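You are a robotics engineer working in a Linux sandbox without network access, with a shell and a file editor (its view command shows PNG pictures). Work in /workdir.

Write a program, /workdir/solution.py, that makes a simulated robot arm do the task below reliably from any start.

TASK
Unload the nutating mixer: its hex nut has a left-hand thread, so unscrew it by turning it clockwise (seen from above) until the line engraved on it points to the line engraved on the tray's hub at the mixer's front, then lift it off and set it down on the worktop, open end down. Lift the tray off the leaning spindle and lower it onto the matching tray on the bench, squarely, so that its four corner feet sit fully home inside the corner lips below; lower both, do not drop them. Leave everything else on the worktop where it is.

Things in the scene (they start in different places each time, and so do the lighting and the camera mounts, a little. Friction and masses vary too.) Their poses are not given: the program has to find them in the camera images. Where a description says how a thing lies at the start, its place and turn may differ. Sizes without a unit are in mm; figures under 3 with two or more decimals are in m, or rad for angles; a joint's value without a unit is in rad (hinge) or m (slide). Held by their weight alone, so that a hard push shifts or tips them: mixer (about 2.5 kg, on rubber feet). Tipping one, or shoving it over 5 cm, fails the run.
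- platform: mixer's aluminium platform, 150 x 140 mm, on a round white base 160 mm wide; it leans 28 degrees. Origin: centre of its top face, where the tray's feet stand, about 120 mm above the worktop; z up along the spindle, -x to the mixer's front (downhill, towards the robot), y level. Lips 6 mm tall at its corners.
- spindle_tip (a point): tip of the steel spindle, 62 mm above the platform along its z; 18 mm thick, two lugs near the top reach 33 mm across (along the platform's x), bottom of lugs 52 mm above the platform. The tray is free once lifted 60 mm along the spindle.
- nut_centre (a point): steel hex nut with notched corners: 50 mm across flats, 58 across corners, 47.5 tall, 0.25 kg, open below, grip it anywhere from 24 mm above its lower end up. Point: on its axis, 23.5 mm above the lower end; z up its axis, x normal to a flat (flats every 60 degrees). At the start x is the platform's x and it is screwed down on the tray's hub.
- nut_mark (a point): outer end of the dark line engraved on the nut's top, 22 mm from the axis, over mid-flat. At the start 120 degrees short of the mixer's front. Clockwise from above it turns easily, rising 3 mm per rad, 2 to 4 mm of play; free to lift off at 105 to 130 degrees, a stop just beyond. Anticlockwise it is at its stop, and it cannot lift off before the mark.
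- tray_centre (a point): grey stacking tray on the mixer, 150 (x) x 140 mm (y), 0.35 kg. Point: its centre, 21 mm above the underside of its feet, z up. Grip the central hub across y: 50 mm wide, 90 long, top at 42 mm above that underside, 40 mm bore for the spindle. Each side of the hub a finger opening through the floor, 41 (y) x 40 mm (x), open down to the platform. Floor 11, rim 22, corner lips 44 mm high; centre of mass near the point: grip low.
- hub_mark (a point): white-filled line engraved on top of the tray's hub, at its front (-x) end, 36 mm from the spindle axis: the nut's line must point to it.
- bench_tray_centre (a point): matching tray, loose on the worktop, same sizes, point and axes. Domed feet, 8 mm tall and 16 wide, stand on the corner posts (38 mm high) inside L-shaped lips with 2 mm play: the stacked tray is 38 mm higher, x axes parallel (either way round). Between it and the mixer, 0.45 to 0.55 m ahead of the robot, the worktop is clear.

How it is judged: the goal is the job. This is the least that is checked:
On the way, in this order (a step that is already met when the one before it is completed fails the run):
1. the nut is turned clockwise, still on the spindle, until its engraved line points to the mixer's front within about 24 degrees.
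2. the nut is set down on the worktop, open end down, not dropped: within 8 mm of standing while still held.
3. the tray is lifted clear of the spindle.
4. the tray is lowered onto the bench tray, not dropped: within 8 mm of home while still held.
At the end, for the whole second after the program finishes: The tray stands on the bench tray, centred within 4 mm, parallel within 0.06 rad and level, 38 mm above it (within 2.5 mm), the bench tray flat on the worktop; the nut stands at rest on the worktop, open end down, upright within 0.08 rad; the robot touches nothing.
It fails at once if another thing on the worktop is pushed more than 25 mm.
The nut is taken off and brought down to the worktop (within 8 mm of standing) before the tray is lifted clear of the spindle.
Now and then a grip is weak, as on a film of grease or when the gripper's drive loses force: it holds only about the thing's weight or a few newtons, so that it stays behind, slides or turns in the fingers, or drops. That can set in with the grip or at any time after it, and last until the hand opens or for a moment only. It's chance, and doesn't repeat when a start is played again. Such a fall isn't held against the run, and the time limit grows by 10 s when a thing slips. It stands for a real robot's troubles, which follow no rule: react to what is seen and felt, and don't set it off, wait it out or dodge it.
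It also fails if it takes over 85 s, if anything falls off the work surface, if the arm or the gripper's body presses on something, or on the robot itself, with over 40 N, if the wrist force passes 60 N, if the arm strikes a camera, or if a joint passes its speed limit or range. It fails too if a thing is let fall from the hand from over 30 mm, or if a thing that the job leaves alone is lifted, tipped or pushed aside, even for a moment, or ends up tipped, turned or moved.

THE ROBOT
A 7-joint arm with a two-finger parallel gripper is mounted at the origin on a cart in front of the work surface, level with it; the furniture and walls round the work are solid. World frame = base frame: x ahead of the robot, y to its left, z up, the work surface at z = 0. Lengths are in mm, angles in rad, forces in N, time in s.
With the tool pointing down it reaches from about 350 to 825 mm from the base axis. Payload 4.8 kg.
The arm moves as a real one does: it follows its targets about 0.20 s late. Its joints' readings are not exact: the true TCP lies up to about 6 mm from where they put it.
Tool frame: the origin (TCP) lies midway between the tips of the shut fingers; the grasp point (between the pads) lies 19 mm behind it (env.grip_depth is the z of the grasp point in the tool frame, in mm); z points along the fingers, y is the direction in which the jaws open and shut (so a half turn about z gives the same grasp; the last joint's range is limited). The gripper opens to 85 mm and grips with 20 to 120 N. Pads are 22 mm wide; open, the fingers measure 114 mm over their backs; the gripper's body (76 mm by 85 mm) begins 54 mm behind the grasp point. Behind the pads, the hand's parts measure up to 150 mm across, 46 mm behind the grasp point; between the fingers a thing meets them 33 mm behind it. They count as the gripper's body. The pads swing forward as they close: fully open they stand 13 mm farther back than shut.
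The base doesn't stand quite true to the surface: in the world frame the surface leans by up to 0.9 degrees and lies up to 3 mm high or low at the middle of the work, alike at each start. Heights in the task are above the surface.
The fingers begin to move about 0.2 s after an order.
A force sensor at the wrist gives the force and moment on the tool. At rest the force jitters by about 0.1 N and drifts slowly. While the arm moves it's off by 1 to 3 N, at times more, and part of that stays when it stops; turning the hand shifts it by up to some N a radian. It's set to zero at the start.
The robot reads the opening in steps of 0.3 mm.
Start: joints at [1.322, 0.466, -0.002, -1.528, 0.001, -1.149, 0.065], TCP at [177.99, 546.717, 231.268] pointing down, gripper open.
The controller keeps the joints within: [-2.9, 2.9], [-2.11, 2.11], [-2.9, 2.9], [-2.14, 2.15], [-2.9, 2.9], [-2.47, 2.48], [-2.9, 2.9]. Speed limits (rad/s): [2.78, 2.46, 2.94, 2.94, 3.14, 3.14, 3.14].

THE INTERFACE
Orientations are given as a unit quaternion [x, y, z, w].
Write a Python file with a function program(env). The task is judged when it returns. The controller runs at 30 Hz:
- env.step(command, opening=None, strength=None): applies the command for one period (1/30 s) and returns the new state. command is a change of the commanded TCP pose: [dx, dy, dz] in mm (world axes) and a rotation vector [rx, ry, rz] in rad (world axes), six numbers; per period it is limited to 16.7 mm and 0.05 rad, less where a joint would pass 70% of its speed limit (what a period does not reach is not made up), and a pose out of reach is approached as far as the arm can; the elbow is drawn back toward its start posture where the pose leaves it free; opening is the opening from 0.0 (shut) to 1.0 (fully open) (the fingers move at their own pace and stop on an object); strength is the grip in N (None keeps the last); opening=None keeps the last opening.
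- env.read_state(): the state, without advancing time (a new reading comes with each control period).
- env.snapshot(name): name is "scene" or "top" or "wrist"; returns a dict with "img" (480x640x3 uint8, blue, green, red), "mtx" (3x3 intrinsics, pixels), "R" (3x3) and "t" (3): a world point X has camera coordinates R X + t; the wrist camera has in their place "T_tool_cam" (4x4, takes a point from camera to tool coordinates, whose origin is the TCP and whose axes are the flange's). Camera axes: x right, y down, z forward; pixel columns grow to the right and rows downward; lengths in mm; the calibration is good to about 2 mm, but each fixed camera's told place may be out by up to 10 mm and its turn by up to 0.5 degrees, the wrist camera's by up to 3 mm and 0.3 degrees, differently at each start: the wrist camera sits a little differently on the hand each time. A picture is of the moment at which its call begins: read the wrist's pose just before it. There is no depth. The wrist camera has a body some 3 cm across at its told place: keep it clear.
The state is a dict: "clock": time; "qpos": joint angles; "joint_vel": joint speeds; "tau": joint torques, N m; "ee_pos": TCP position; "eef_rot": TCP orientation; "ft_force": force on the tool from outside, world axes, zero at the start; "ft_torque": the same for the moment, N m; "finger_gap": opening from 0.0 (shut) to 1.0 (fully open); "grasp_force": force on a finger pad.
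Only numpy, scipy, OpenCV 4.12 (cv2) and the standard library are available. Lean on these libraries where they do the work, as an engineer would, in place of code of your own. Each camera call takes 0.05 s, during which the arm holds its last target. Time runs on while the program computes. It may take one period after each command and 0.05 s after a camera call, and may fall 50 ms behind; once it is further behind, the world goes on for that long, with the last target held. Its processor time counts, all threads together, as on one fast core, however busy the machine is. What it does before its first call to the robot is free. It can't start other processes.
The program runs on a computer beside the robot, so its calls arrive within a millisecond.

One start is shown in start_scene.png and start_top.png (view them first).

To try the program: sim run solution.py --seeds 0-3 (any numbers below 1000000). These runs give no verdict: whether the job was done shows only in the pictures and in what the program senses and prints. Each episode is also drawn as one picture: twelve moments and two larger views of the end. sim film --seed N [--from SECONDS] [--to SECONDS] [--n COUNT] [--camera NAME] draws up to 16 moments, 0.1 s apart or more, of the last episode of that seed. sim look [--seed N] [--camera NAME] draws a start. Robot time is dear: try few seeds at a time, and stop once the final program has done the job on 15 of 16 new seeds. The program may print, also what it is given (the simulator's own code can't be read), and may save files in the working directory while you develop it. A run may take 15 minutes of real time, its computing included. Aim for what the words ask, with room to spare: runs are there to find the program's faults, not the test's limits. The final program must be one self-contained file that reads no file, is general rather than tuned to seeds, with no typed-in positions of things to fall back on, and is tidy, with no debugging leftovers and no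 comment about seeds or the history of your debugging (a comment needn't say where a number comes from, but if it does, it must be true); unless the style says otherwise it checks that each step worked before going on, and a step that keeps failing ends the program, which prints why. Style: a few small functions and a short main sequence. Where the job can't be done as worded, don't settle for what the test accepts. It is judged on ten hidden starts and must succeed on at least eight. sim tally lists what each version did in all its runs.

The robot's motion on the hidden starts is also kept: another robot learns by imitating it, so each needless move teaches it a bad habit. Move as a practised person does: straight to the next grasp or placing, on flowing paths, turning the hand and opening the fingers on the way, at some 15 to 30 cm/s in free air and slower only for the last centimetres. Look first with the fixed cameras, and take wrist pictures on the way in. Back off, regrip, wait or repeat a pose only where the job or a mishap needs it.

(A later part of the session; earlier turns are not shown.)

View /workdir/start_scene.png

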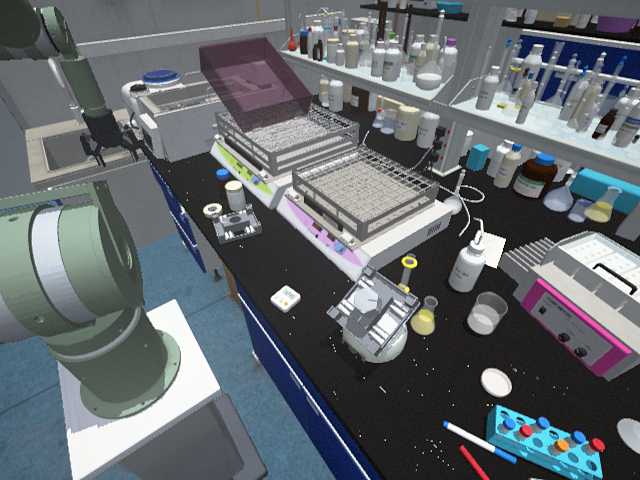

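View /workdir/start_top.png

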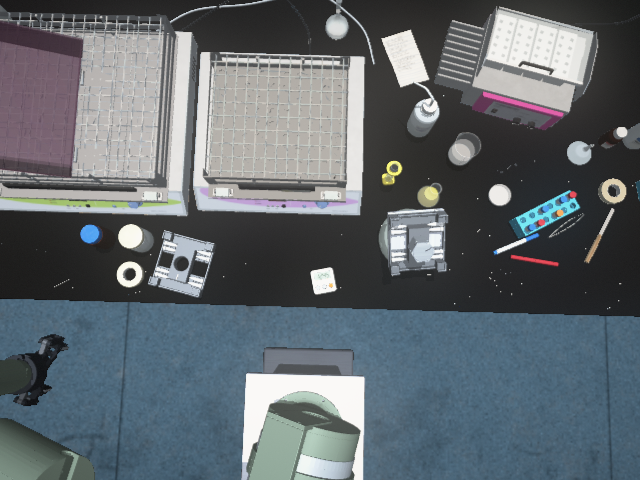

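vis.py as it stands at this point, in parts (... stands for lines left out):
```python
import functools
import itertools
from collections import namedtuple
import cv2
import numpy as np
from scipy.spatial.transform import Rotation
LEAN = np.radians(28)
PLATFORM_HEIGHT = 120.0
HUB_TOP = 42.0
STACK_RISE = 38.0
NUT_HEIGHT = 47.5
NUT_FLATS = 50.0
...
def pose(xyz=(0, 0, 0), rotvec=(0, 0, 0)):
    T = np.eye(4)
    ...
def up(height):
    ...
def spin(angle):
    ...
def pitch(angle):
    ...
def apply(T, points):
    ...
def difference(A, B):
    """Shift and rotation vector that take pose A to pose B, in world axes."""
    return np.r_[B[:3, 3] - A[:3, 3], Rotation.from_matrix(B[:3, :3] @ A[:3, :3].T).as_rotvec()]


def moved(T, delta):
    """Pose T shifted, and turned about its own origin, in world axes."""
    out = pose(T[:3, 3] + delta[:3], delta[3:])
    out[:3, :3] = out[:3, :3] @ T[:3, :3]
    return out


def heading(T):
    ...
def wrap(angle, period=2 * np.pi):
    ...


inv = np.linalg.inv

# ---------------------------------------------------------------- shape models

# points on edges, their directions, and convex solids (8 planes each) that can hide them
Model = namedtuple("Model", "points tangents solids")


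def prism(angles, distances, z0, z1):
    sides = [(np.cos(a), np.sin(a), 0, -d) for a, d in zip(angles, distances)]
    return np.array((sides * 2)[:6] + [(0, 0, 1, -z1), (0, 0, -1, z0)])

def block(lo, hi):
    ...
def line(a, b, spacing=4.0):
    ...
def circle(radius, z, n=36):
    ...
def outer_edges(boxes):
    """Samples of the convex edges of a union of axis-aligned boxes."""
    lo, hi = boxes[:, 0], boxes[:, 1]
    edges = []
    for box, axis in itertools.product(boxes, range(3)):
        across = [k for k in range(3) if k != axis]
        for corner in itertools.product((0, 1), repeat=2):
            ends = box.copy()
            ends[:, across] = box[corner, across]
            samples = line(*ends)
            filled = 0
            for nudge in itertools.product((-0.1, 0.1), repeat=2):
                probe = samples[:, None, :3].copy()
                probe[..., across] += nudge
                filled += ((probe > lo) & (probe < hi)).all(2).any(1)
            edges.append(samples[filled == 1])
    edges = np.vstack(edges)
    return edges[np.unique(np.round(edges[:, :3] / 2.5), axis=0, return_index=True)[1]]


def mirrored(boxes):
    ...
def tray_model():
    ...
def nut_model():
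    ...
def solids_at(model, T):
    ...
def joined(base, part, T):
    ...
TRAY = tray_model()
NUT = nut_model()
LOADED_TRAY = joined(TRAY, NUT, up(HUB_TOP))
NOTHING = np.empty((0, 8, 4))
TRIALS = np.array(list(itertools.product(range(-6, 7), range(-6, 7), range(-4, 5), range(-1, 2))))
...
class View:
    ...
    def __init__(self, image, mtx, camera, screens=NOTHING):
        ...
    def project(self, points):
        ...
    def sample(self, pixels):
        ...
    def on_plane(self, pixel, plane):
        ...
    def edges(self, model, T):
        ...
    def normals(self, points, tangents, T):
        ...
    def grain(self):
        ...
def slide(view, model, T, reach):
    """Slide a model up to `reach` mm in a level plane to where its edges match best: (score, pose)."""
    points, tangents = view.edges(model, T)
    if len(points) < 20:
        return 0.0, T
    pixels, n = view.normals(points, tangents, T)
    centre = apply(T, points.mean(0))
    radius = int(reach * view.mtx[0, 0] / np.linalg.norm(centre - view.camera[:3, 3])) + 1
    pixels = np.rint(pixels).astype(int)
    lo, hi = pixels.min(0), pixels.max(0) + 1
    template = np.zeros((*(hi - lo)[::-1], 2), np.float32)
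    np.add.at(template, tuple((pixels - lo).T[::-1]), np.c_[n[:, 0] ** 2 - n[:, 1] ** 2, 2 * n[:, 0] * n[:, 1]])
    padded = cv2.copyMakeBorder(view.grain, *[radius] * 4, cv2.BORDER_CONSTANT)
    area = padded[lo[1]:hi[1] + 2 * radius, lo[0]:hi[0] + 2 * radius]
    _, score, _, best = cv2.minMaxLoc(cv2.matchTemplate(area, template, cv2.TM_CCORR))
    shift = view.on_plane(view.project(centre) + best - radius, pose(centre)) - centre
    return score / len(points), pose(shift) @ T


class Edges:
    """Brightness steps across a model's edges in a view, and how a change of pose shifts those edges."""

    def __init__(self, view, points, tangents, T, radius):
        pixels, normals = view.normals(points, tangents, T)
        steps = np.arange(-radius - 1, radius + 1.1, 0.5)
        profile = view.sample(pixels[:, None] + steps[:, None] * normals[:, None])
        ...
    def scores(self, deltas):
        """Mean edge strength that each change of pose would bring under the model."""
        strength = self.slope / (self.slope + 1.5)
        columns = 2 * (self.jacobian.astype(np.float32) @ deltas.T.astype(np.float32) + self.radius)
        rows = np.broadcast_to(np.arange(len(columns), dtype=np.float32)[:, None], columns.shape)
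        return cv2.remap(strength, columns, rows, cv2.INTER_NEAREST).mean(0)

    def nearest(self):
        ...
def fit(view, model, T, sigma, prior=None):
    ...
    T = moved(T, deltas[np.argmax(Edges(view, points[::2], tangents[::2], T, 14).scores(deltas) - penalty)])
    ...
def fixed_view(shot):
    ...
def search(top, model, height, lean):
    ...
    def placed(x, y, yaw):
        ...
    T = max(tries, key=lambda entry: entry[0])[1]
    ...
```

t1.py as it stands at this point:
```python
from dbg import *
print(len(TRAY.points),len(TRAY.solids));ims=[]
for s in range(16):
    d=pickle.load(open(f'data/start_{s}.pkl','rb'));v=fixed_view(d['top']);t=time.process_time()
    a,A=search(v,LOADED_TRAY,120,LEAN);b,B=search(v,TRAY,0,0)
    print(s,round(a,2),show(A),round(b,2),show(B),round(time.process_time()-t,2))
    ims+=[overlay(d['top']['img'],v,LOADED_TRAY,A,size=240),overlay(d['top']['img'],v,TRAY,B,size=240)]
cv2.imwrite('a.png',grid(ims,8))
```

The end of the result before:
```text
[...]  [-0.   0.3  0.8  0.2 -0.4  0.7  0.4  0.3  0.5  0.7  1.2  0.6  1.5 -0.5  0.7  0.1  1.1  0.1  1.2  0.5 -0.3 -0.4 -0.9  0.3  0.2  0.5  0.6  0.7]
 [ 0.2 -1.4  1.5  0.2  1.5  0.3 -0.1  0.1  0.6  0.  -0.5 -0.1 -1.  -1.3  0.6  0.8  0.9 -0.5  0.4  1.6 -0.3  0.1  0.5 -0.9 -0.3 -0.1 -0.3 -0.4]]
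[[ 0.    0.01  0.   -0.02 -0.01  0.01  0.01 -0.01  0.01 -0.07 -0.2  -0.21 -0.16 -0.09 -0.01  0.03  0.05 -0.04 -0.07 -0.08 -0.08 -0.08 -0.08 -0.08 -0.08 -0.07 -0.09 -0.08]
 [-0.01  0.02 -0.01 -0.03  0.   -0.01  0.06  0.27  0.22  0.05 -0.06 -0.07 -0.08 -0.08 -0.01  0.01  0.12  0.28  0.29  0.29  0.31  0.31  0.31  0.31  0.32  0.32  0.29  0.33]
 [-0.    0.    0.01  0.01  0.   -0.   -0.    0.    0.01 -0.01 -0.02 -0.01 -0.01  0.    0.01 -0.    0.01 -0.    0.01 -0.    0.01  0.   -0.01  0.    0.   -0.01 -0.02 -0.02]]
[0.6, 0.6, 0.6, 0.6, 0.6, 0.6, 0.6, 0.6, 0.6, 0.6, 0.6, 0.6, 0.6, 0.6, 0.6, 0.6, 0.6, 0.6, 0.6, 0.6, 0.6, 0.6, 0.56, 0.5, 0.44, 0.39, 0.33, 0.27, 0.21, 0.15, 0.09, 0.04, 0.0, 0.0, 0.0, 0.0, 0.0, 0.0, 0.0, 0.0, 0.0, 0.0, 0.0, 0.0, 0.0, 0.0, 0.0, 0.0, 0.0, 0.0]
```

```bash
cd /workdir; cat > solution.py <<'E'
"""Unload the nutating mixer: unscrew its nut, stand it on the worktop, stack its tray on the bench tray.

Things are found by fitting edge models, first to the top camera's picture and then to wrist pictures
taken on the move. Poses are 4x4 matrices in mm. A thing's origin is the middle of its underside,
with z up and y across the faces it is gripped by.
"""
import functools
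import itertools
from collections import deque, namedtuple

import cv2
import numpy as np
from numpy.linalg import inv, norm
from scipy.spatial.transform import Rotation

LEAN = np.radians(28)
PLATFORM_HEIGHT = 120.0
HUB_TOP = 42.0
STACK_RISE = 38.0
NUT_HEIGHT = 47.5
GRIP_WIDTH = 50.0           # of both the nut and the tray's hub
THREAD_RISE = 3.0           # mm per rad
UNSCREW = np.radians(120)
FULL_OPENING = 85.0
DT = 1 / 30
LAG = 6                     # control periods by which the arm trails its targets
FAST, NEAR, SLOW, TOUCH = 260.0, 130.0, 60.0, 18.0      # mm/s


class Mishap(Exception):
    """A step did not work out, and has to be taken up again from what the cameras show."""


# ---------------------------------------------------------------- poses

def pose(xyz=(0, 0, 0), rotvec=(0, 0, 0)):
    T = np.eye(4)
    T[:3, :3] = cv2.Rodrigues(np.array(rotvec, float))[0]
    T[:3, 3] = xyz
    return T


def up(height):
    return pose((0, 0, height))


def spin(angle):
    return pose(rotvec=(0, 0, angle))


def pitch(angle):
    return pose(rotvec=(0, angle, 0))


def apply(T, points):
    return points @ T[:3, :3].T + T[:3, 3]


def difference(A, B):
    """Shift and rotation vector that take pose A to pose B, in world axes."""
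    return np.r_[B[:3, 3] - A[:3, 3], Rotation.from_matrix(B[:3, :3] @ A[:3, :3].T).as_rotvec()]


def moved(T, delta):
    """Pose T shifted, and turned about its own origin, in world axes."""
    out = pose(T[:3, 3] + delta[:3], delta[3:])
    out[:3, :3] = out[:3, :3] @ T[:3, :3]
    return out


def heading(T):
    return np.arctan2(T[1, 0], T[0, 0])


def bearing(T):
    return np.arctan2(T[1, 3], T[0, 3])


def wrap(angle, period=2 * np.pi):
    return (angle + period / 2) % period - period / 2


def limited(vector, most):
    return vector * min(1, most / max(norm(vector), 1e-9))


# ---------------------------------------------------------------- shape models

# Samples of a thing's edges, their directions, and the convex solids (8 planes each) it is made of.
Model = namedtuple("Model", "points tangents solids")


def prism(angles, distances, z0, z1):
    sides = [(np.cos(a), np.sin(a), 0, -d) for a, d in zip(angles, distances)]
    return np.array((sides * 2)[:6] + [(0, 0, 1, -z1), (0, 0, -1, z0)])


def blocks(boxes):
    return np.array([prism(np.arange(4) * np.pi / 2, (hi[0], hi[1], -lo[0], -lo[1]), lo[2], hi[2])
                     for lo, hi in boxes])


def mirrored(boxes):
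    flips = [(sx, sy, 1) for sx in (1, -1) for sy in (1, -1)]
    return np.unique([np.sort(np.multiply(b, f), axis=0) for b in boxes for f in flips], axis=0).astype(float)


def line(a, b, spacing=4.0):
    a, b = np.array(a, float), np.array(b, float)
    n = max(1, round(norm(b - a) / spacing))
    return np.c_[a + np.outer((np.arange(n) + 0.5) / n, b - a), np.tile((b - a) / norm(b - a), (n, 1))]


def circle(radius, z, n=36):
    a = np.arange(n) * 2 * np.pi / n
    return np.c_[radius * np.cos(a), radius * np.sin(a), np.full(n, z), -np.sin(a), np.cos(a), np.zeros(n)]


def outer_edges(boxes):
    """Samples of the convex edges of a union of axis-aligned boxes."""
    edges = []
    for box, axis, corner in itertools.product(boxes, range(3), itertools.product((0, 1), repeat=2)):
        across = [k for k in range(3) if k != axis]
        ends = box.copy()
        ends[:, across] = box[corner, across]
        samples, filled = line(*ends), 0
        for nudge in itertools.product((-0.1, 0.1), repeat=2):
            probe = samples[:, None, :3].copy()
            probe[..., across] += nudge
            filled += ((probe > boxes[:, 0]) & (probe < boxes[:, 1])).all(2).any(1)
        edges.append(samples[filled == 1])
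    edges = np.vstack(edges)
    return edges[np.unique(np.round(edges[:, :3] / 2.5), axis=0, return_index=True)[1]]


def tray_model():
    body = mirrored([
        [(-45, -25, 8), (45, 25, HUB_TOP)],
        [(20, -70, 8), (75, 70, 11)],                                       # floor
        [(71, -70, 8), (75, 70, 22)], [(-75, 66, 8), (75, 70, 22)],         # rim
        [(52.5, 47.5, 8), (75, 70, 38)],                                    # posts
        [(71, 47.5, 38), (75, 70, 44)], [(52.5, 66, 38), (75, 70, 44)],     # lips
    ])
    tubes = mirrored([[(24, 27, 11), (50, 65, 23)]])
    edges = np.vstack([outer_edges(body), circle(20, HUB_TOP)])
    return Model(edges[:, :3], edges[:, 3:], blocks(np.vstack([body, tubes])))


def nut_model():
    corners = circle(GRIP_WIDTH / np.sqrt(3), 0, 6)[:, :3]
    rise = (0, 0, NUT_HEIGHT - 1.5)
    edges = [circle(24, NUT_HEIGHT, 30)]
    for a, b in zip(corners, np.roll(corners, 1, axis=0)):
        edges += [line(a, b, 3), line(a + rise, b + rise, 3), line(a, a + rise)]
    edges = np.vstack(edges)
    flats = np.radians(np.arange(30, 360, 60))
    return Model(edges[:, :3], edges[:, 3:], prism(flats, [GRIP_WIDTH / 2] * 6, 0, rise[2])[None])


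def pads_model():
    """The edges of the wide open finger pads that the wrist camera sees, in the tool frame."""
    ends = np.array([[(11, 44, -16), (11, 44, -46)], [(11, 49, -26), (11, 49, -46)], [(11, 43, -17), (11, 49, -17)],
                     [(8, 42.5, -13.3), (-8, 42.5, -13.3)], [(-11, 42.5, -17), (-11, 42.5, -35)]])
    edges = np.vstack([line(*(pair * (1, side, 1)), 1.5) for pair in ends for side in (1, -1)])
    return Model(edges[:, :3], edges[:, 3:], NOTHING)


def hand_solids(gap):
    tip = -13 * (gap / FULL_OPENING) ** 2.5
    return blocks(mirrored([[(-12, gap / 2, -50), (12, gap / 2 + 10, tip)],
                            [(-18, gap / 2 + 3, -95), (18, 70, tip - 35)],
                            [(-18, -45, -95), (18, 45, -68)]]))


def joined(base, part, T):
    return Model(np.vstack([base.points, apply(T, part.points)]),
                 np.vstack([base.tangents, part.tangents @ T[:3, :3].T]),
                 np.vstack([base.solids, part.solids @ inv(T)]))


NOTHING = np.empty((0, 8, 4))
TRAY, NUT, PADS = tray_model(), nut_model(), pads_model()
NUT_SEAT = up(HUB_TOP) @ spin(np.pi / 6)
LOADED_TRAY = joined(TRAY, NUT, NUT_SEAT)
TRIALS = np.array(list(itertools.product(range(-5, 6), range(-5, 6), range(-3, 4), range(-1, 2))), np.float32)


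# ---------------------------------------------------------------- vision

class View:
    """A picture, its camera's pose, and the solids (in the world frame) known to block the view."""

    def __init__(self, shot, camera, screens=NOTHING):
        self.grey = np.sqrt(cv2.cvtColor(shot["img"], cv2.COLOR_BGR2GRAY).astype(np.float32))
        self.mtx, self.camera, self.screens = shot["mtx"], camera, screens
        self.eye, self.P = camera[:3, 3], self.mtx @ inv(camera)[:3]

    def project(self, points):
        h = points @ self.P[:, :3].T + self.P[:, 3]
        return h[..., :2] / np.maximum(h[..., 2:], 1)

    def sample(self, pixels):
        return cv2.remap(self.grey, pixels.astype(np.float32), None, cv2.INTER_LINEAR,
                         borderMode=cv2.BORDER_REPLICATE)

    def at_height(self, pixel, z):
        ray = self.camera[:3, :3] @ inv(self.mtx) @ np.r_[pixel, 1]
        return self.eye + ray * (z - self.eye[2]) / ray[2]

    def edges(self, model, T):
        """The model's edge samples that can be seen when it is at pose T: (points, tangents)."""
        pixels = self.project(apply(T, model.points))
        rays = apply(inv(T), self.eye) - model.points
        keep = ((pixels > 4) & (pixels < np.array(self.grey.shape[::-1]) - 5)).all(1)
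        keep &= norm(np.cross(rays, model.tangents), axis=1) > 0.4 * norm(rays, axis=1)
        points, tangents = model.points[keep], model.tangents[keep]
        planes = np.vstack([model.solids, self.screens @ T]).transpose(1, 0, 2).astype(np.float32)
        slope = planes[..., :3] @ rays[keep].T.astype(np.float32) + 1e-6
        crossing = (planes[..., :3] @ points.T.astype(np.float32) + (planes[..., 3:] + 0.05)) / -slope
        enter = (crossing * (slope < 0)).max(0)
        leave = np.where(slope > 0, crossing, 1).min(0)
        seen = (enter >= leave).all(0)
        return points[seen], tangents[seen]

    def normals(self, points, tangents, T):
        """Pixels of edge samples, and the edges' unit normals there."""
        pixels = self.project(apply(T, points))
        along = self.project(apply(T, points + tangents)) - pixels
        return pixels, along[:, ::-1] * (1, -1) / norm(along, axis=1, keepdims=True)

    @functools.cached_property
    def grain(self):
        """Edge direction as a doubled-angle vector, nearly 1 long on clear edges."""
        gx, gy = (cv2.Sobel(self.grey, cv2.CV_32F, dx, 1 - dx, scale=1 / 8) for dx in (1, 0))
        energy = gx * gx + gy * gy + 0.15
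        return cv2.GaussianBlur(cv2.merge([(gx * gx - gy * gy) / energy, 2 * gx * gy / energy]), None, 0.8)


class Edges:
    """Brightness steps across a model's edges in a view, and how a change of pose shifts those edges."""

    def __init__(self, view, points, tangents, T, radius):
        pixels, normals = view.normals(points, tangents, T)
        steps = np.arange(-radius - 1, radius + 1.1, 0.5)
        profile = view.sample(pixels[:, None] + steps[:, None] * normals[:, None])
        self.radius, self.steps, self.slope = radius, steps[2:-2], np.abs(profile[:, 4:] - profile[:, :-4])
        world = apply(T, points)
        depth = world @ view.P[2, :3] + view.P[2, 3]
        J = (normals @ view.P[:2, :3] - np.outer((normals * pixels).sum(1), view.P[2, :3])) / depth[:, None]
        self.jacobian = np.c_[J, np.cross(world - T[:3, 3], J)]

    def scores(self, deltas):
        """Mean edge strength that each change of pose would bring under the model."""
        columns = 2 * self.jacobian.astype(np.float32) @ deltas.T + 2 * self.radius
        rows = np.repeat(np.arange(len(columns), dtype=np.float32)[:, None], len(deltas), 1)
        return cv2.remap(self.slope / (self.slope + 1.5), columns, rows, cv2.INTER_NEAREST).mean(0)

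    def nearest(self):
        """Offset in pixels from each sample to its likeliest step, and a weight for it."""
        left, mid, right, steps = self.slope[:, :-2], self.slope[:, 1:-1], self.slope[:, 2:], self.steps[1:-1]
        merit = ((mid >= left) & (mid > right)) * mid / (mid + 1) * np.exp(-(steps / self.radius) ** 2)
        pick = np.arange(len(mid)), merit.argmax(1)
        left, mid, right = left[pick], mid[pick], right[pick]
        offsets = steps[pick[1]] + 0.25 * (right - left) / np.maximum(2 * mid - left - right, 1e-3)
        return offsets, (merit[pick] > 0) * mid ** 2 / (mid ** 2 + 1) / (1 + offsets ** 2)


# Share of the visible edge samples that were matched, their number, and the pose found.
Match = namedtuple("Match", "share count pose")


def slide(view, model, T, reach):
    """Slide a model up to `reach` mm in a level plane, to where its edges match best."""
    points, tangents = view.edges(model, T)
    if len(points) < 20:
        return Match(0.0, 0, T)
    pixels, n = view.normals(points, tangents, T)
    centre = apply(T, points.mean(0))
    radius = int(reach * view.mtx[0, 0] / norm(centre - view.eye)) + 1
    pixels = np.rint(pixels).astype(int)
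    lo, hi = pixels.min(0), pixels.max(0) + 1
    template = np.zeros((*(hi - lo)[::-1], 2), np.float32)
    np.add.at(template, tuple((pixels - lo).T[::-1]), np.c_[n[:, 0] ** 2 - n[:, 1] ** 2, 2 * n[:, 0] * n[:, 1]])
    padded = cv2.copyMakeBorder(view.grain, *[radius] * 4, cv2.BORDER_CONSTANT)
    area = padded[lo[1]:hi[1] + 2 * radius, lo[0]:hi[0] + 2 * radius]
    _, score, _, best = cv2.minMaxLoc(cv2.matchTemplate(area, template, cv2.TM_CCORR))
    shift = view.at_height(view.project(centre) + best - radius, centre[2]) - centre
    return Match(score / len(points), len(points), pose(shift) @ T)


def fit(view, model, prior, sigma, reach=0):
    """Fit a model to a picture's edges; `sigma` is the doubt in the prior pose, along and about its own axes."""
    T = slide(view, model, prior, reach).pose if reach else prior
    points, tangents = view.edges(model, T)
    if len(points) < 20:
        return Match(0.0, 0, prior)
    axes = np.kron(np.eye(2), prior[:3, :3])
    stiffness = axes / np.square(sigma) @ axes.T
    sight = apply(T, points.mean(0)) - view.eye
    steps = np.zeros((4, 6), np.float32)
    steps[:2, :3] = view.camera[:3, :2].T * 1.2 * norm(sight) / view.mtx[0, 0]
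    steps[2, :3], steps[3, 3:] = 0.01 * sight, 0.012 * T[:3, np.argmax(sigma[3:])]
    deltas = TRIALS @ steps
    strain = deltas - difference(T, prior)
    scores = Edges(view, points[::2], tangents[::2], T, 14).scores(deltas)
    T = moved(T, deltas[np.argmax(scores - 0.002 * (strain @ stiffness * strain).sum(1))])
    for _ in range(5):
        edges = Edges(view, points, tangents, T, 3)
        offsets, weights = edges.nearest()
        weighted = edges.jacobian.T * weights / 2
        T = moved(T, np.linalg.solve(stiffness + weighted @ edges.jacobian,
                                     stiffness @ difference(T, prior) + weighted @ offsets))
    return Match(weights.mean(), len(points), T)


def best(matches):
    return max(matches, key=lambda match: match.share)


def top_view(env):
    shot = env.snapshot("top")
    return View(shot, inv(np.r_[np.c_[shot["R"], shot["t"]], [(0, 0, 0, 1)]]))


def search(top, model, attitudes):
    """Look for a model all over the arm's reach, in each of some attitudes."""
    tries = [slide(top, model, pose((530, y, 0)) @ T, 210) for y in (-230, 230) for T in attitudes]
    tries.sort(key=lambda match: -match.share)
    found = best(slide(top, model, spin_about(match.pose, turn), 10) for match in tries[:3] for turn in (-0.05, 0, 0.05))
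    return fit(top, model, found.pose, (10, 10, 10, 0.003, 0.003, 0.1))._replace(pose=found.pose)


def spin_about(T, angle):
    return moved(T, np.array((0, 0, 0, 0, 0, angle)))


def mark_angle(view, nut):
    """Direction of the line engraved on the nut, in the nut's frame, and its contrast."""
    angles = np.radians(np.arange(30, 360, 60))
    strip = np.array([(r, side, NUT_HEIGHT) for side in np.arange(-5, 5.1, 0.5) for r in range(8, 21)])
    contrasts = []
    for angle in angles:
        across = view.sample(view.project(apply(nut @ spin(angle), strip)).reshape(21, -1, 2))
        contrasts.append(np.median(np.minimum(across[:-10], across[10:]) - across[5:-5], axis=1).max())
    return angles[np.argmax(contrasts)], max(contrasts)


# ---------------------------------------------------------------- the arm

class Arm:
    """Moves `aim` along straight legs; the hand follows a smoothed copy of it, so legs flow together."""

    TAPS = np.hanning(13)[1:-1] / 6

    def __init__(self, env):
        self.env, self.state = env, env.read_state()
        self.aim = self.sent = self.tcp
        self.trail = deque([self.aim] * len(self.TAPS), len(self.TAPS))
        self.wanted = deque([self.aim] * (LAG + 1), LAG + 1)
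        self.trim = np.zeros(6)         # makes up for joint friction
        self.give = np.zeros(3)         # how far the hand has yielded to contact
        self.soft = None                # projection onto the directions in which it yields
        self.zero = np.zeros(3)
        self.opening, self.strength, self.holding = FULL_OPENING, 40, False
        self.clock = self.state["clock"]
        shot = env.snapshot("wrist")
        pads = fit(View(shot, shot["T_tool_cam"]), PADS, np.eye(4), (3, 3, 3, 0.003, 0.003, 0.003), reach=7)
        self.mount = (inv(pads.pose) if pads.share > 0.6 else np.eye(4)) @ shot["T_tool_cam"]

    @property
    def tcp(self):
        return pose(self.state["ee_pos"], Rotation.from_quat(self.state["eef_rot"]).as_rotvec())

    @property
    def gap(self):
        return self.state["finger_gap"] * FULL_OPENING

    @property
    def force(self):
        return self.state["ft_force"] - self.zero

    def view(self):
        self.state = self.env.read_state()
        tcp = self.tcp
        return View(self.env.snapshot("wrist"), tcp @ self.mount, hand_solids(self.gap) @ inv(tcp))

    def tick(self):
        self.trail.append(self.aim)
        wanted = np.tensordot(self.TAPS, self.trail, 1)
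        wanted[:3, :3] = Rotation.from_matrix(wanted[:3, :3]).as_matrix()
        if self.soft is None:
            self.give *= 0.97
        else:
            push = self.soft @ self.force
            self.give += limited(0.5 * (push - limited(push, 2.0)), 15) * DT
        wanted[:3, 3] += self.give
        self.wanted.append(wanted)
        now = self.env.read_state()["clock"]
        self.clock = max(self.clock + DT, now - DT)
        if self.clock < now + DT / 2:       # a picture took up this period: keep to the path's timing
            return
        step = difference(self.sent, moved(wanted, self.trim))
        step = np.r_[limited(step[:3], 15), limited(step[3:], 0.045)]
        self.state = self.env.step(step, self.opening / FULL_OPENING, self.strength)
        self.sent = moved(self.sent, step)
        speed = norm(self.wanted[1][:3, 3] - self.wanted[0][:3, 3]) / DT
        error = difference(self.tcp, self.wanted[0])
        self.trim += 1.8 * DT / (1 + (speed / 100) ** 2) * np.r_[limited(error[:3], 5), limited(error[3:], 0.01)]
        if self.holding and self.gap < GRIP_WIDTH - 12:
            raise Mishap("it slipped out of the fingers")

    def go(self, goal, speed, rate=1.1, look=None, until=None, arc=False):
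        """Take the aim to a pose (or to what a function returns), calling `look` now and then.

        With `arc` the path curves round the robot's base. Returns whether `until` cut the move short.
        """
        for count in itertools.count():
            if until and until():
                return True
            if look and count % 12 == 0:
                look()
            target = goal() if callable(goal) else goal
            delta = difference(self.aim, target)
            if arc:
                r0, r1 = norm(self.aim[:2, 3]), norm(target[:2, 3])
                sweep = wrap(bearing(target) - bearing(self.aim))
                delta[:2] = spin(bearing(self.aim))[:2, :2] @ (r1 - r0, r0 * sweep)
            periods = max(norm(delta[:3]) / speed, norm(delta[3:]) / rate) / DT
            self.aim = target if periods <= 1 else moved(self.aim, delta / periods)
            self.tick()
            if periods <= 1:
                return False

    def wait(self, seconds, until=None):
        for _ in range(round(seconds / DT)):
            if until and until():
                return True
            self.tick()
        return False

    def arrive(self, until=None):
        """Let the hand catch up with the aim."""
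        return self.wait((len(self.TAPS) + LAG - 2) * DT, until)

    def halt(self):
        """Stay where the hand is now."""
        self.aim, self.give = self.tcp, np.zeros(3)
        self.trail.extend([self.aim] * len(self.trail))

    def tare(self):
        self.zero = self.state["ft_force"]


# ---------------------------------------------------------------- the job

def hand_on(height, tilt):
    """The tool's pose on a thing: tips `height` above its underside, leaning towards its +x by `tilt`."""
    return up(height + 20) @ pitch(tilt) @ up(-20) @ pose(rotvec=(np.pi, 0, 0))


def tilt_for(poses, height):
    """The least outward lean of the hand that keeps the wrist from folding in too near the shoulder."""
    for tilt in np.radians(np.arange(0, 23, 2)):
        wrists = [apply(T @ hand_on(height, tilt), np.array((0, 0, -365))) for T in poses]
        if norm(np.subtract(wrists, (0, 0, 347)), axis=1).min() > 420:
            break
    return tilt


class Thing:
    """A model and the latest estimate of its pose."""

    def __init__(self, model, T):
        self.model, self.pose, self.sightings = model, T, 0

    def sight(self, view, least=250):
        reach, sigma = (0, (4, 4, 4, 0.01, 0.01, 0.02)) if self.sightings else (28, (12, 12, 6, 0.015, 0.015, 0.04))
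        if len(view.edges(self.model, self.pose)[0]) < least:
            return
        match = fit(view, self.model, self.pose, sigma, reach)
        if match.share > 0.42:
            self.pose, self.sightings = match.pose, self.sightings + 1


def grip(arm, thing, grasp, axis, opening, hover, strength, look):
    arm.opening = opening
    arm.go(lambda: thing.pose @ up(hover) @ grasp, FAST, arc=True)
    arm.go(lambda: thing.pose @ up(20) @ grasp, NEAR, look=look)
    look()
    arm.go(thing.pose @ grasp, SLOW)
    arm.wait(0.3)
    arm.tare()
    arm.opening, arm.strength, arm.soft = 0, strength, np.eye(3)
    arm.wait(1.2, lambda: arm.state["grasp_force"] > 0.5 * strength)
    arm.wait(0.1)
    arm.holding = True


def release(arm, opening):
    arm.opening, arm.holding, arm.soft = opening, False, None
    arm.wait(1.0, lambda: arm.gap > GRIP_WIDTH + 4)


def program(env):
    top = top_view(env)
    yaws = np.radians(np.arange(-30, 31, 6))
    mixer = Thing(LOADED_TRAY, search(top, LOADED_TRAY, [up(PLATFORM_HEIGHT) @ spin(a) @ pitch(-LEAN) for a in yaws]).pose)
    bench = Thing(TRAY, search(top, TRAY, [spin(a) for a in yaws]).pose)
    rough = mixer.pose
    arm = Arm(env)
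    start = np.radians(60) if bearing(mixer.pose) > heading(mixer.pose) else 0.0
    seat = NUT_SEAT @ spin(start)
    hand = hand_on(9, tilt_for([mixer.pose @ seat @ spin(-a) for a in (0, UNSCREW)], 9))
    grip(arm, mixer, seat @ hand, None, 76, 90, 50, lambda: mixer.sight(arm.view()))
    for a in np.linspace(0, UNSCREW - 0.03, 13)[1:]:
        arm.go(mixer.pose @ seat @ up(THREAD_RISE * a) @ spin(-a) @ hand, SLOW, rate=0.95)
    arm.wait(0.3)
    nut = mixer.pose @ seat @ up(THREAD_RISE * a) @ spin(-a)
    print("mark", mark_angle(arm.view(), arm.tcp @ inv(hand)))
    arm.go(nut @ up(22) @ hand, SLOW)
    arm.go(nut @ up(42) @ hand, NEAR)
    arm.soft = None
    ground = mixer.pose @ pitch(LEAN) @ up(-PLATFORM_HEIGHT)
    bench.pose = pose(mixer.pose[:3, 3] - rough[:3, 3]) @ bench.pose
    y = mixer.pose[1, 3] - 195 * np.sign(mixer.pose[1, 3])
    local = apply(inv(ground), np.array((505, y, 0)))
    spot = ground @ pose((local[0], local[1], 0)) @ spin(-heading(ground))
    over = spot @ up(0) @ hand
    high = over.copy()
    high[2, 3] = arm.aim[2, 3] - 30
    high[1, 3] += 25 * np.sign(mixer.pose[1, 3])
    arm.go(high, FAST)
    arm.go(spot @ up(40) @ hand, FAST)
    m = fit(arm.view(), NUT, arm.tcp @ inv(hand), (3, 1, 3, 0.005, 0.05, 0.005))
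    print("nut in hand", m.share, m.count, difference(np.eye(4), hand @ inv(arm.tcp) @ m.pose).round(2))
    arm.go(spot @ up(8) @ hand, 90)
    arm.wait(0.2)
    arm.tare()
    landed = lambda: arm.force[2] > 5
    print("landed", arm.go(spot @ up(-15) @ hand, TOUCH, until=landed), difference(spot @ hand, arm.tcp).round(2))
    arm.halt()
    release(arm, 70)
    arm.go(spot @ up(60) @ hand, NEAR)
    mixer.model = TRAY
    hand = hand_on(8, tilt_for([mixer.pose @ up(h) for h in (0, 70)], 8))
    high = spot @ hand
    high[2, 3] = 215
    arm.go(high, FAST)
    grip(arm, mixer, hand, None, 68, 85, 70, lambda: mixer.sight(arm.view()))
    arm.go(mixer.pose @ up(15) @ hand, SLOW)
    arm.go(mixer.pose @ up(78) @ hand, 100)
    arm.soft = None
    held = [inv(hand)]

    def look():
        view = arm.view()
        m = fit(view, TRAY, arm.tcp @ held[0], (3, 1.5, 3, 0.005, 0.03, 0.005))
        if m.share > 0.4:
            held[0] = inv(arm.tcp) @ m.pose
        view.screens = np.vstack([view.screens, TRAY.solids @ inv(arm.tcp @ held[0])])
        bench.sight(view, 40)

    side = np.sign(mixer.pose[1, 3])
    clear = pose((0, -170 * side, -10)) @ arm.aim
    clear[:3, :3] = moved(arm.aim, 0.5 * difference(arm.aim, bench.pose @ hand))[:3, :3]
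    arm.go(clear, FAST, arc=True)
    arm.go(lambda: bench.pose @ pose((-45, 0, STACK_RISE + 70)) @ inv(held[0]), FAST)
    arm.go(lambda: bench.pose @ pose((-25, 0, STACK_RISE + 30)) @ inv(held[0]), 90, look=look)
    arm.go(lambda: bench.pose @ up(STACK_RISE + 13) @ inv(held[0]), SLOW, look=look)
    look()
    arm.tare()
    arm.soft = np.diag((1.0, 1, 0))
    print("landed", arm.go(lambda: bench.pose @ up(STACK_RISE - 12) @ inv(held[0]), TOUCH, until=lambda: arm.force[2] > 8),
          difference(bench.pose @ up(STACK_RISE), arm.tcp @ held[0]).round(2))
    arm.halt()
    look()
    release(arm, 68)
    arm.go(up(70) @ arm.aim, NEAR)
    arm.arrive()
    mixer.pose = bench.pose @ up(STACK_RISE)
    mixer.sight(arm.view())
    print("end", difference(bench.pose @ up(STACK_RISE), mixer.pose).round(3))
E
cat > wrap.txt <<'E'

# ---- dev wrapper
import pickle as _pk, time as _tm
_program=program; _fit=fit; _L=dict(steps=[],shots=[],fits=[])
class _Env:
    def __init__(s,e): s.e=e; s.grip_depth=e.grip_depth
    def read_state(s): return s.e.read_state()
    def step(s,c,o=None,st=None):
        r=s.e.step(c,o,st); a=_L.get('arm'); _L['steps'].append((r,np.array(c),o,a.wanted[0],a.trim.copy(),a.give.copy(),a.zero.copy(),a.soft is not None)); return r
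    def snapshot(s,n):
        st=s.e.read_state(); r=s.e.snapshot(n); _L['shots'].append((n,st,r)); return r
def fit(view,model,prior,sigma,*a,**k):
    m=_fit(view,model,prior,sigma,*a,**k)
    name=[n for n in ('TRAY','NUT','PADS','LOADED_TRAY') if globals()[n] is model]
    _L['fits'].append((len(_L['shots'])-1,name[0] if name else '?',view.camera,view.screens,prior,tuple(m),sigma)); return m
_ai=Arm.__init__
def _init(s,e): _L['arm']=s; _ai(s,e)
Arm.__init__=_init
def program(env):
    try: _program(_Env(env))
    finally:
        _L.pop('arm',None); _pk.dump(_L,open('/workdir/data/last.pkl','wb'))
E
cat > run.sh <<'E'
#!/bin/bash
cat solution.py wrap.txt ${EXTRA:-/dev/null} > dev.py
for s in "$@"; do sim run dev.py --seeds $s | grep -v '^1 run'; mv data/last.pkl data/run_$s.pkl; done
E
chmod +x run.sh
cat > an.py <<'E'
import sys,pickle
from solution import *
import solution as S
np.set_printoptions(suppress=True,linewidth=220)
def show(T): return np.r_[T[:3,3],np.degrees(Rotation.from_matrix(T[:3,:3]).as_euler('ZYX'))].round(1)
def tcp(s): return pose(s['ee_pos'],Rotation.from_quat(s['eef_rot']).as_rotvec())
def grid(ims,n):
    ims=list(ims)
    while len(ims)%n: ims.append(ims[0]*0)
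    return np.vstack([np.hstack(ims[i:i+n]) for i in range(0,len(ims),n)])
def load(s): return pickle.load(open(f'data/run_{s}.pkl','rb'))
if __name__=='__main__':
    L=load(sys.argv[1]);mode=sys.argv[2];t0,t1=(float(sys.argv[3]),float(sys.argv[4])) if len(sys.argv)>3 else (0,999)
    if 'f' in mode:
        ims={}
        for i,n,cam,scr,prior,(q,c,T),sg in L['fits']:
            nm,st,sh=L['shots'][i]
            if not t0<=st['clock']<=t1: continue
            print(i,round(st['clock'],2),n,round(q,2),c,show(T),'d',(difference(prior,T)*[1,1,1,57,57,57]).round(1))
            im=ims.setdefault(i,sh['img'].copy());v=View(sh,cam,scr);p,_=v.edges(getattr(S,n),T)
            for x in v.project(apply(T,p)): cv2.circle(im,tuple(np.rint(x).astype(int)),1,(0,0,255) if c>200 else (0,255,0),-1)
            cv2.putText(im,f"{i} t={st['clock']:.1f}",(5,20),0,.7,(0,255,255),2)
        k=[im for i,im in ims.items() if L['shots'][i][0]=='wrist' and i>2] or list(ims.values())
        im=grid(k,4);cv2.imwrite('a.png',cv2.resize(im,None,fx=.75,fy=.75,interpolation=cv2.INTER_AREA))
    if 's' in mode:
        for s,c,o,w,trim,give,zero,soft in L['steps'][::int(sys.argv[5]) if len(sys.argv)>5 else 5]:
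            if t0<=s['clock']<=t1: print(f"{s['clock']:.2f}",s['ee_pos'].round(0),'err',(s['ee_pos']-w[:3,3]).round(1),'trim',trim[:3].round(1),'give',give.round(1),'F',(s['ft_force']-zero).round(1),'M',s['ft_torque'].round(2),f"gap {s['finger_gap']*85:.1f} gf {s['grasp_force']:.0f}",'S' if soft else '', s['qpos'][[2,3,5,6]].round(2))
E
./run.sh 1; python3 an.py 1 fs
```

```text
seed 1: stopped at 11.62 s: the force at the wrist passed 60 N (11.62 s, 0.13 s of it while the program computed)
  peaks (forces smoothed over 0.04 s; joint_speed as a share of its limit): {'wrist_N': 68.18, 'joint_speed': 0.2}
  printed:
    mark (np.float64(4.71238898038469), np.float32(2.7914658))
    nut in hand 0.44107677821617186 87 [-1.25  0.14  0.08  0.    0.    0.  ]
    landed True [-1.09 -0.54  1.15 -0.    0.    0.  ]
seed 1 drawn, picture: /workdir/pics/film_20_1.png
0 0.0 LOADED_TRAY 0.6 746 [ 483.6 -164.8  121.3   15.5  -27.9   -0.3] d [-1.1  0.5  1.3 -0.2  0.   0.5]
0 0.0 TRAY 0.71 586 [449.8 285.3   8.7  -3.7   0.    0.1] d [-1.  -0.6  8.7  0.1  0.  -0.6]
1 0.18 PADS 0.89 120 [-1.8 -2.9  0.2 -0.  -0.   0. ] d [-1.8 -2.9  0.2  0.  -0.  -0. ]
2 3.57 LOADED_TRAY 0.59 616 [ 488.2 -177.6  113.    15.4  -27.1    0.3] d [  3.5 -12.3  -7.    0.    0.9   0.7]
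3 3.98 LOADED_TRAY 0.58 656 [ 488.2 -177.1  112.8   15.3  -27.1    0.5] d [ 0.   0.5 -0.2  0.1  0.  -0. ]
4 4.17 LOADED_TRAY 0.58 654 [ 488.1 -177.1  112.9   15.3  -27.1    0.5] d [-0.1 -0.   0.2  0.   0.   0. ]
6 10.3 NUT 0.44 87 [507.2   2.9 120.2  -0.6   0.5   0.7] d [-1.3  0.1  0.1  0.   0.1  0. ]
0.27 [178. 546. 231.] err [-0.  0. -0.] trim [0. 0. 0.] give [0. 0. 0.] F [-0.1  0.1 -0. ] M [ 0.   -0.01 -0.  ] gap 84.9 gf 0  [-0.   -1.53 -1.15  0.06]
0.43 [178. 546. 231.] err [ 0.1  0.  -0. ] trim [ 0. -0.  0.] give [0. 0. 0.] F [-1.   0.5 -0.1] M [0.03 0.05 0.01] gap 84.9 gf 0  [-0.   -1.53 -1.15  0.06]
0.60 [199. 539. 232.] err [3.6 1.5 0.9] trim [-0.1 -0.  -0. ] give [0. 0. 0.] F [-0.4  1.4 -0.1] M [0.06 0.05 0.01] gap 75.9 gf 0  [-0.01 -1.53 -1.14  0.03]
0.77 [235. 517. 232.] err [ 4.1 -0.9  0.5] trim [-0.3 -0.1 -0. ] give [0. 0. 0.] F [ 0.5  1.1 -0.7] M [ 0.01 -0.    0.  ] gap 75.9 gf 0  [-0.04 -1.55 -1.13 -0.01]
0.93 [272. 492. 233.] err [ 4.  -2.2  1.3] trim [-0.4  0.  -0.1] give [0. 0. 0.] F [-1.   0.5 -0.5] M [-0.01  0.02  0.  ] gap 75.9 gf 0  [-0.06 -1.57 -1.12 -0.05]
1.10 [305. 466. 234.] err [ 3.4 -2.   1.6] trim [-0.6  0.1 -0.1] give [0. 0. 0.] F [-1.1  0.3 -0.3] M [0.01 0.03 0.01] gap 75.9 gf 0  [-0.08 -1.59 -1.1  -0.1 ]
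1.27 [337. 437. 234.] err [ 3.  -2.3  1.2] trim [-0.7  0.2 -0.2] give [0. 0. 0.] F [0.3 0.8 0.5] M [0.01 0.04 0.01] gap 75.9 gf 0  [-0.11 -1.61 -1.08 -0.15]
1.43 [367. 405. 235.] err [ 2.6 -2.4  1.2] trim [-0.8  0.3 -0.2] give [0. 0. 0.] F [ 2.2  1.7 -1.5] M [0.01 0.04 0.01] gap 75.9 gf 0  [-0.13 -1.63 -1.06 -0.2 ]
1.60 [394. 372. 235.] err [ 2.3 -2.5  1.2] trim [-0.9  0.4 -0.3] give [0. 0. 0.] F [-0.7  1.8 -1.3] M [0.01 0.05 0.  ] gap 75.9 gf 0  [-0.15 -1.65 -1.04 -0.25]
1.77 [418. 336. 236.] err [ 1.9 -2.6  1.2] trim [-1.   0.5 -0.3] give [0. 0. 0.] F [-1.   0.9  0.1] M [0.01 0.07 0.01] gap 75.9 gf 0  [-0.18 -1.67 -1.02 -0.3 ]
1.93 [439. 298. 237.] err [ 1.6 -2.8  1.2] trim [-1.1  0.6 -0.4] give [0. 0. 0.] F [ 1.4  1.  -0.5] M [0.01 0.07 0.01] gap 75.9 gf 0  [-0.2  -1.7  -1.   -0.36]
2.10 [457. 258. 237.] err [ 1.5 -3.1  1.2] trim [-1.1  0.7 -0.4] give [0. 0. 0.] F [ 0.   0.7 -0.1] M [0.01 0.09 0.  ] gap 75.9 gf 0  [-0.22 -1.73 -0.97 -0.41]
2.27 [471. 217. 238.] err [ 1.4 -3.7  1.4] trim [-1.2  0.8 -0.5] give [0. 0. 0.] F [1.  0.3 0.7] M [0.02 0.08 0.02] gap 75.9 gf 0  [-0.24 -1.75 -0.95 -0.47]
2.43 [483. 174. 239.] err [ 1.5 -4.6  1.6] trim [-1.2  1.  -0.5] give [0. 0. 0.] F [-0.8 -0.9 -0.1] M [0.02 0.09 0.01] gap 75.9 gf 0  [-0.27 -1.78 -0.92 -0.53]
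2.60 [490. 131. 240.] err [ 1.3 -5.2  1.8] trim [-1.3  1.1 -0.6] give [0. 0. 0.] F [-0.6  1.1  0.2] M [0.02 0.11 0.02] gap 75.9 gf 0  [-0.29 -1.8  -0.9  -0.59]
2.77 [494.  88. 240.] err [ 0.6 -5.1  1.7] trim [-1.3  1.3 -0.6] give [0. 0. 0.] F [-0.9  0.4  0.8] M [0.04 0.12 0.01] gap 75.9 gf 0  [-0.31 -1.83 -0.87 -0.65]
2.93 [493.  45. 241.] err [-0.1 -4.9  1.6] trim [-1.3  1.5 -0.7] give [0. 0. 0.] F [-0.9  0.3  1.1] M [0.04 0.12 0.01] gap 75.9 gf 0  [-0.33 -1.86 -0.84 -0.72]
3.10 [489.   2. 241.] err [-0.8 -4.7  1.5] trim [-1.3  1.7 -0.8] give [0. 0. 0.] F [-0.3 -0.  -0.3] M [0.02 0.12 0.  ] gap 75.9 gf 0  [-0.35 -1.88 -0.82 -0.79]
3.27 [480. -40. 242.] err [-1.4 -4.5  1.4] trim [-1.3  1.9 -0.8] give [0. 0. 0.] F [-0.1  0.5 -0.7] M [ 0.03  0.14 -0.  ] gap 75.9 gf 0  [-0.37 -1.91 -0.8  -0.87]
3.43 [468. -82. 242.] err [-2.1 -4.2  1.3] trim [-1.2  2.  -0.9] give [0. 0. 0.] F [ 0.5 -0.1  0.7] M [0.03 0.15 0.  ] gap 75.9 gf 0  [-0.4  -1.93 -0.78 -0.95]
3.65 [ 446. -133.  243.] err [-4.7 -7.4  1.2] trim [-1.1  2.2 -0.9] give [0. 0. 0.] F [-0.5 -0.3 -1.5] M [0.01 0.18 0.  ] gap 75.9 gf 0  [-0.43 -1.96 -0.76 -1.07]
3.82 [ 430. -165.  243.] err [-1.4 -1.2  0.9] trim [-1.   2.3 -1. ] give [0. 0. 0.] F [ 0.3 -0.  -0.4] M [0.02 0.2  0.  ] gap 75.9 gf 0  [-0.45 -1.97 -0.74 -1.15]
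3.98 [ 423. -185.  240.] err [1.8 0.5 2.3] trim [-1.1  2.3 -1.1] give [0. 0. 0.] F [-1.4  0.3  0.1] M [ 0.03  0.21 -0.01] gap 75.9 gf 0  [-0.45 -1.98 -0.72 -1.22]
4.25 [ 436. -186.  208.] err [ 0.4  1.9 -0.7] trim [-1.1  2.3 -1.6] give [0. 0. 0.] F [-0.  -0.7 -0.4] M [0.05 0.14 0.02] gap 75.9 gf 0  [-0.42 -1.98 -0.66 -1.27]
4.42 [ 442. -186.  183.] err [-3.5  3.  -6. ] trim [-1.   2.  -1.2] give [0. 0. 0.] F [ 0.  -0.5  0.1] M [ 0.05  0.18 -0.  ] gap 75.9 gf 0  [-0.39 -1.98 -0.63 -1.3 ]
4.58 [ 449. -186.  169.] err [-5.1  3.5 -4.5] trim [-0.6  1.7 -0.7] give [0. 0. 0.] F [-0.  -0.1  0.5] M [0.06 0.17 0.  ] gap 75.9 gf 0  [-0.37 -1.98 -0.6  -1.32]
4.75 [ 455. -185.  162.] err [-3.3  3.1 -1.4] trim [ 0.1  1.2 -0.2] give [0. 0. 0.] F [-0.   0.5  0.3] M [0.05 0.18 0.01] gap 75.9 gf 0  [-0.36 -1.98 -0.58 -1.32]
4.92 [ 461. -186.  159.] err [-0.8  2.   1.4] trim [ 0.7  0.5 -0.2] give [0. 0. 0.] F [-0.2 -0.4 -0. ] M [0.06 0.16 0.01] gap 75.9 gf 0 S [-0.35 -1.98 -0.57 -1.33]
5.08 [ 462. -186.  158.] err [0.4 1.1 0.8] trim [ 0.8  0.1 -0.6] give [0. 0. 0.] F [-0.5 -0.1  0.3] M [0.05 0.18 0.  ] gap 67.9 gf 0 S [-0.35 -1.98 -0.56 -1.33]
5.25 [ 463. -187.  158.] err [1.  0.6 0.7] trim [ 0.6 -0.2 -0.8] give [-0.1  0.   0.1] F [-4.9  1.6 10.2] M [0.27 0.51 0.08] gap 49.2 gf 55 S [-0.35 -1.98 -0.56 -1.33]
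5.42 [ 463. -187.  158.] err [1.  0.4 0.7] trim [ 0.3 -0.4 -1.1] give [-0.4  0.1  0.8] F [-4.7  1.9 11.7] M [0.31 0.46 0.09] gap 49.2 gf 55 S [-0.35 -1.98 -0.56 -1.33]
5.58 [ 464. -188.  158.] err [ 2.  -0.2  0.5] trim [-0.1 -0.4 -1.2] give [-0.7  0.3  1.5] F [-3.   1.9  0.3] M [0.51 0.77 0.11] gap 49.2 gf 54 S [-0.35 -1.98 -0.56 -1.32]
5.75 [ 464. -185.  159.] err [2.8 2.3 0.3] trim [-0.7 -0.7 -1.3] give [-0.7  0.2  1.4] F [ 0.3 -0.6 -2.6] M [-0.18  0.22 -0.08] gap 49.2 gf 53 S [-0.35 -1.95 -0.6  -1.26]
5.92 [ 463. -185.  158.] err [ 2.6  1.6 -0.3] trim [-1.6 -1.4 -1.3] give [-0.7  0.2  1.4] F [-1.1  0.1 -2.8] M [0.02 0.25 0.  ] gap 49.2 gf 53 S [-0.35 -1.92 -0.66 -1.18]
6.08 [ 462. -185.  158.] err [ 2.   0.6 -0.9] trim [-2.2 -1.7 -1.1] give [-0.7  0.2  1.3] F [ 4.3  0.4 -0.3] M [ 0.22 -0.57  0.04] gap 49.2 gf 53 S [-0.35 -1.89 -0.71 -1.09]
6.25 [ 461. -186.  159.] err [ 1.4 -0.8 -0.2] trim [-2.8 -1.7 -0.9] give [-0.4  0.4  1.3] F [6.6 7.  1.7] M [ 1.22 -1.32  0.22] gap 49.2 gf 53 S [-0.35 -1.86 -0.76 -1.  ]
6.42 [ 459. -186.  160.] err [ 0.1 -1.9  0.3] trim [-3.  -1.3 -1. ] give [-0.   0.9  1.4] F [7.  7.2 0.7] M [ 1.32 -1.37  0.19] gap 49.2 gf 53 S [-0.35 -1.83 -0.81 -0.91]
6.58 [ 460. -185.  160.] err [ 0.1 -1.6  0.3] trim [-3.  -0.8 -1.1] give [0.5 1.3 1.4] F [7.1 5.6 0.3] M [ 1.04 -1.46  0.06] gap 49.2 gf 53 S [-0.34 -1.81 -0.86 -0.81]
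6.75 [ 460. -184.  161.] err [ 0.1 -1.5  0.2] trim [-3.1 -0.3 -1.1] give [0.9 1.6 1.4] F [7.9 4.3 1.4] M [ 0.82 -1.53 -0.04] gap 49.2 gf 53 S [-0.33 -1.79 -0.9  -0.72]
6.92 [ 460. -182.  161.] err [ 0.1 -1.4  0.1] trim [-3.1  0.1 -1.2] give [1.4 1.8 1.4] F [6.2 3.4 0.7] M [ 0.53 -1.44 -0.15] gap 49.2 gf 53 S [-0.32 -1.77 -0.94 -0.63]
7.08 [ 460. -181.  162.] err [-0.1 -1.3 -0. ] trim [-3.1  0.5 -1.2] give [1.8 2.  1.5] F [6.2 1.5 1.2] M [ 0.24 -1.29 -0.23] gap 49.2 gf 53 S [-0.31 -1.76 -0.97 -0.54]
7.25 [ 461. -180.  162.] err [-0.3 -1.2 -0.2] trim [-3.   0.9 -1.2] give [2.1 2.1 1.5] F [ 5.   0.3 -0.1] M [-0.02 -1.06 -0.28] gap 49.2 gf 53 S [-0.3  -1.76 -0.99 -0.44]
7.42 [ 461. -180.  163.] err [-0.4 -1.1 -0.2] trim [-2.9  1.3 -1.1] give [2.3 2.1 1.5] F [ 2.9 -0.3 -1.2] M [-0.23 -0.59 -0.23] gap 49.2 gf 53 S [-0.29 -1.76 -1.01 -0.35]
7.58 [ 463. -180.  164.] err [ 0.7 -2.2  0.6] trim [-2.9  1.7 -1.1] give [2.3 2.  1.5] F [-1.4 -0.  -2.8] M [-0.36  0.31 -0.  ] gap 49.2 gf 53 S [-0.28 -1.76 -1.03 -0.26]
7.75 [ 466. -181.  167.] err [ 3.2 -3.5  2.2] trim [-3.4  2.6 -1.5] give [2.1 2.2 1.2] F [-6.8  3.1 -6. ] M [0.04 1.6  0.62] gap 49.2 gf 53 S [-0.27 -1.76 -1.04 -0.18]
7.92 [ 466. -181.  166.] err [ 2.7 -3.4  1.2] trim [-4.3  3.6 -2.1] give [1.8 2.3 0.9] F [-1.8 -0.4 -2.3] M [-0.4   0.37 -0.01] gap 49.2 gf 53 S [-0.26 -1.77 -1.04 -0.09]
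8.13 [ 463. -179.  164.] err [-0.1 -1.9 -1.6] trim [-4.9  4.5 -2.2] give [1.6 2.3 1.4] F [-7.6 -5.5 32.2] M [ 1.02 -1.11  0.16] gap 49.2 gf 57 S [-0.24 -1.79 -1.04 -0.02]
8.30 [ 463. -178.  165.] err [ 0.2 -0.7 -0.5] trim [-4.8  5.  -1.7] give [1.4 1.8 2.6] F [ 4.3 -5.2 -1.3] M [-1.33 -0.66 -0.82] gap 49.2 gf 54 S [-0.23 -1.8  -1.04 -0.  ]
8.47 [ 461. -177.  171.] err [ 1.2  1.2 -1.3] trim [-5.1  5.  -1.6] give [1.6 1.6 2.5] F [ 2.  -4.  -2.7] M [-1.15 -0.14 -0.48] gap 49.2 gf 54 S [-0.21 -1.8  -1.05  0.01]
8.63 [ 452. -176.  181.] err [-3.4  4.1 -0.1] trim [-4.9  4.4 -1.3] give [1.4 1.4 2.3] F [-1.3  0.9 -2.8] M [-0.43  0.41 -0.01] gap 49.2 gf 54  [-0.2  -1.82 -1.06  0.03]
8.80 [ 445. -176.  195.] err [-4.7  5.6  0.6] trim [-4.3  3.8 -1.4] give [1.2 1.2 2. ] F [-1.  -0.5 -2.5] M [-0.46  0.38 -0.02] gap 49.2 gf 54  [-0.2  -1.82 -1.08  0.04]
8.97 [ 439. -166.  199.] err [-8.7  7.2 -2.9] trim [-3.8  3.1 -1.3] give [1.1 1.  1.7] F [-2.3 -1.  -2.8] M [-0.46  0.4   0.02] gap 49.2 gf 54  [-0.17 -1.81 -1.1   0.06]
9.13 [ 447. -145.  198.] err [-7.9  4.7  0.6] trim [-3.4  2.9 -1.2] give [0.9 0.9 1.4] F [-1.3  0.  -1.7] M [-0.45  0.21 -0.02] gap 49.2 gf 54  [-0.12 -1.78 -1.12  0.07]
9.30 [ 455. -122.  195.] err [-7.3  4.1  1.6] trim [-3.   2.6 -1.3] give [0.8 0.8 1.2] F [-0.2  0.6 -2.4] M [-0.41  0.1  -0.  ] gap 49.2 gf 53  [-0.08 -1.75 -1.14  0.09]
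9.47 [463. -98. 190.] err [-7.3  3.4  1.2] trim [-2.6  2.4 -1.4] give [0.7 0.7 1.1] F [-1.3  0.4 -3. ] M [-0.36 -0.01  0.  ] gap 49.2 gf 53  [-0.03 -1.71 -1.16  0.1 ]
9.63 [471. -75. 186.] err [-6.9  2.6  1.2] trim [-2.2  2.3 -1.4] give [0.6 0.6 0.9] F [-1.7 -0.7 -2.6] M [-0.29 -0.1  -0.01] gap 49.2 gf 53  [ 0.01 -1.68 -1.19  0.11]
9.80 [479. -52. 182.] err [-6.4  1.8  1.4] trim [-1.8  2.1 -1.5] give [0.5 0.5 0.8] F [-0.6 -1.3 -0.4] M [-0.21 -0.21 -0.  ] gap 49.2 gf 53  [ 0.05 -1.64 -1.23  0.11]
9.97 [487. -29. 177.] err [-5.3  0.9  0.9] trim [-1.3  2.  -1.6] give [0.4 0.4 0.7] F [-1.1 -0.1 -3.2] M [-0.08 -0.26 -0.  ] gap 49.2 gf 53  [ 0.09 -1.6  -1.27  0.11]
10.13 [494.  -9. 163.] err [-4.9  0.3 -2.7] trim [-0.9  2.  -1.5] give [0.4 0.4 0.6] F [-0.5  0.  -0.4] M [ 0.02 -0.18 -0.02] gap 49.2 gf 54  [ 0.11 -1.58 -1.28  0.1 ]
10.30 [503.   3. 130.] err [ 2.9  1.2 -0. ] trim [-0.8  1.9 -1.4] give [0.3 0.3 0.5] F [ 2.1 -1.3 -1.6] M [-0.   -0.36  0.  ] gap 49.2 gf 54  [ 0.11 -1.58 -1.23  0.11]
10.52 [502.  13.  79.] err [1.6 2.1 0.2] trim [-0.9  1.9 -1.4] give [0.3 0.3 0.4] F [ 0.1 -1.7 -3.1] M [ 0.   -0.33  0.01] gap 49.2 gf 53  [ 0.11 -1.61 -1.14  0.12]
10.68 [501.  20.  48.] err [0.9 2.5 2.6] trim [-1.   1.7 -1.5] give [0.2 0.2 0.4] F [-1.  -0.9 -2.5] M [ 0.04 -0.34 -0.01] gap 49.2 gf 53  [ 0.11 -1.62 -1.08  0.13]
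10.85 [500.  20.  28.] err [-0.   1.7 -0.3] trim [-1.   1.4 -1.7] give [0.2 0.2 0.3] F [-1.1  0.7 -2. ] M [-0.01 -0.34  0.01] gap 49.2 gf 53  [ 0.1  -1.62 -1.05  0.13]
11.02 [500.  20.  16.] err [-0.4  1.7  0.9] trim [-1.   1.1 -1.7] give [0.2 0.2 0.3] F [-0.2  0.4  0.3] M [-0.   -0.34  0.01] gap 49.2 gf 53  [ 0.1  -1.62 -1.02  0.13]
11.18 [499.  19.  11.] err [-0.6  1.3 -0.1] trim [-0.9  0.7 -1.9] give [0.1 0.1 0.2] F [-0.2  0.4  0.5] M [ 0.   -0.32 -0.  ] gap 49.2 gf 53  [ 0.09 -1.62 -1.01  0.13]
11.35 [500.  18.   9.] err [-0.1  0.4 -0.2] trim [-0.7  0.4 -1.8] give [0.1 0.1 0.2] F [0.2 0.5 0.3] M [ 0.   -0.32 -0.  ] gap 49.2 gf 53  [ 0.09 -1.62 -1.01  0.13]
11.52 [499.  18.   6.] err [-0.8 -0.4 -0.7] trim [-0.7  0.4 -1.7] give [0.1 0.1 0.2] F [ 0.3 -0.2  0.6] M [ 0.01 -0.34  0.01] gap 49.2 gf 53  [ 0.09 -1.62 -1.01  0.12]
```

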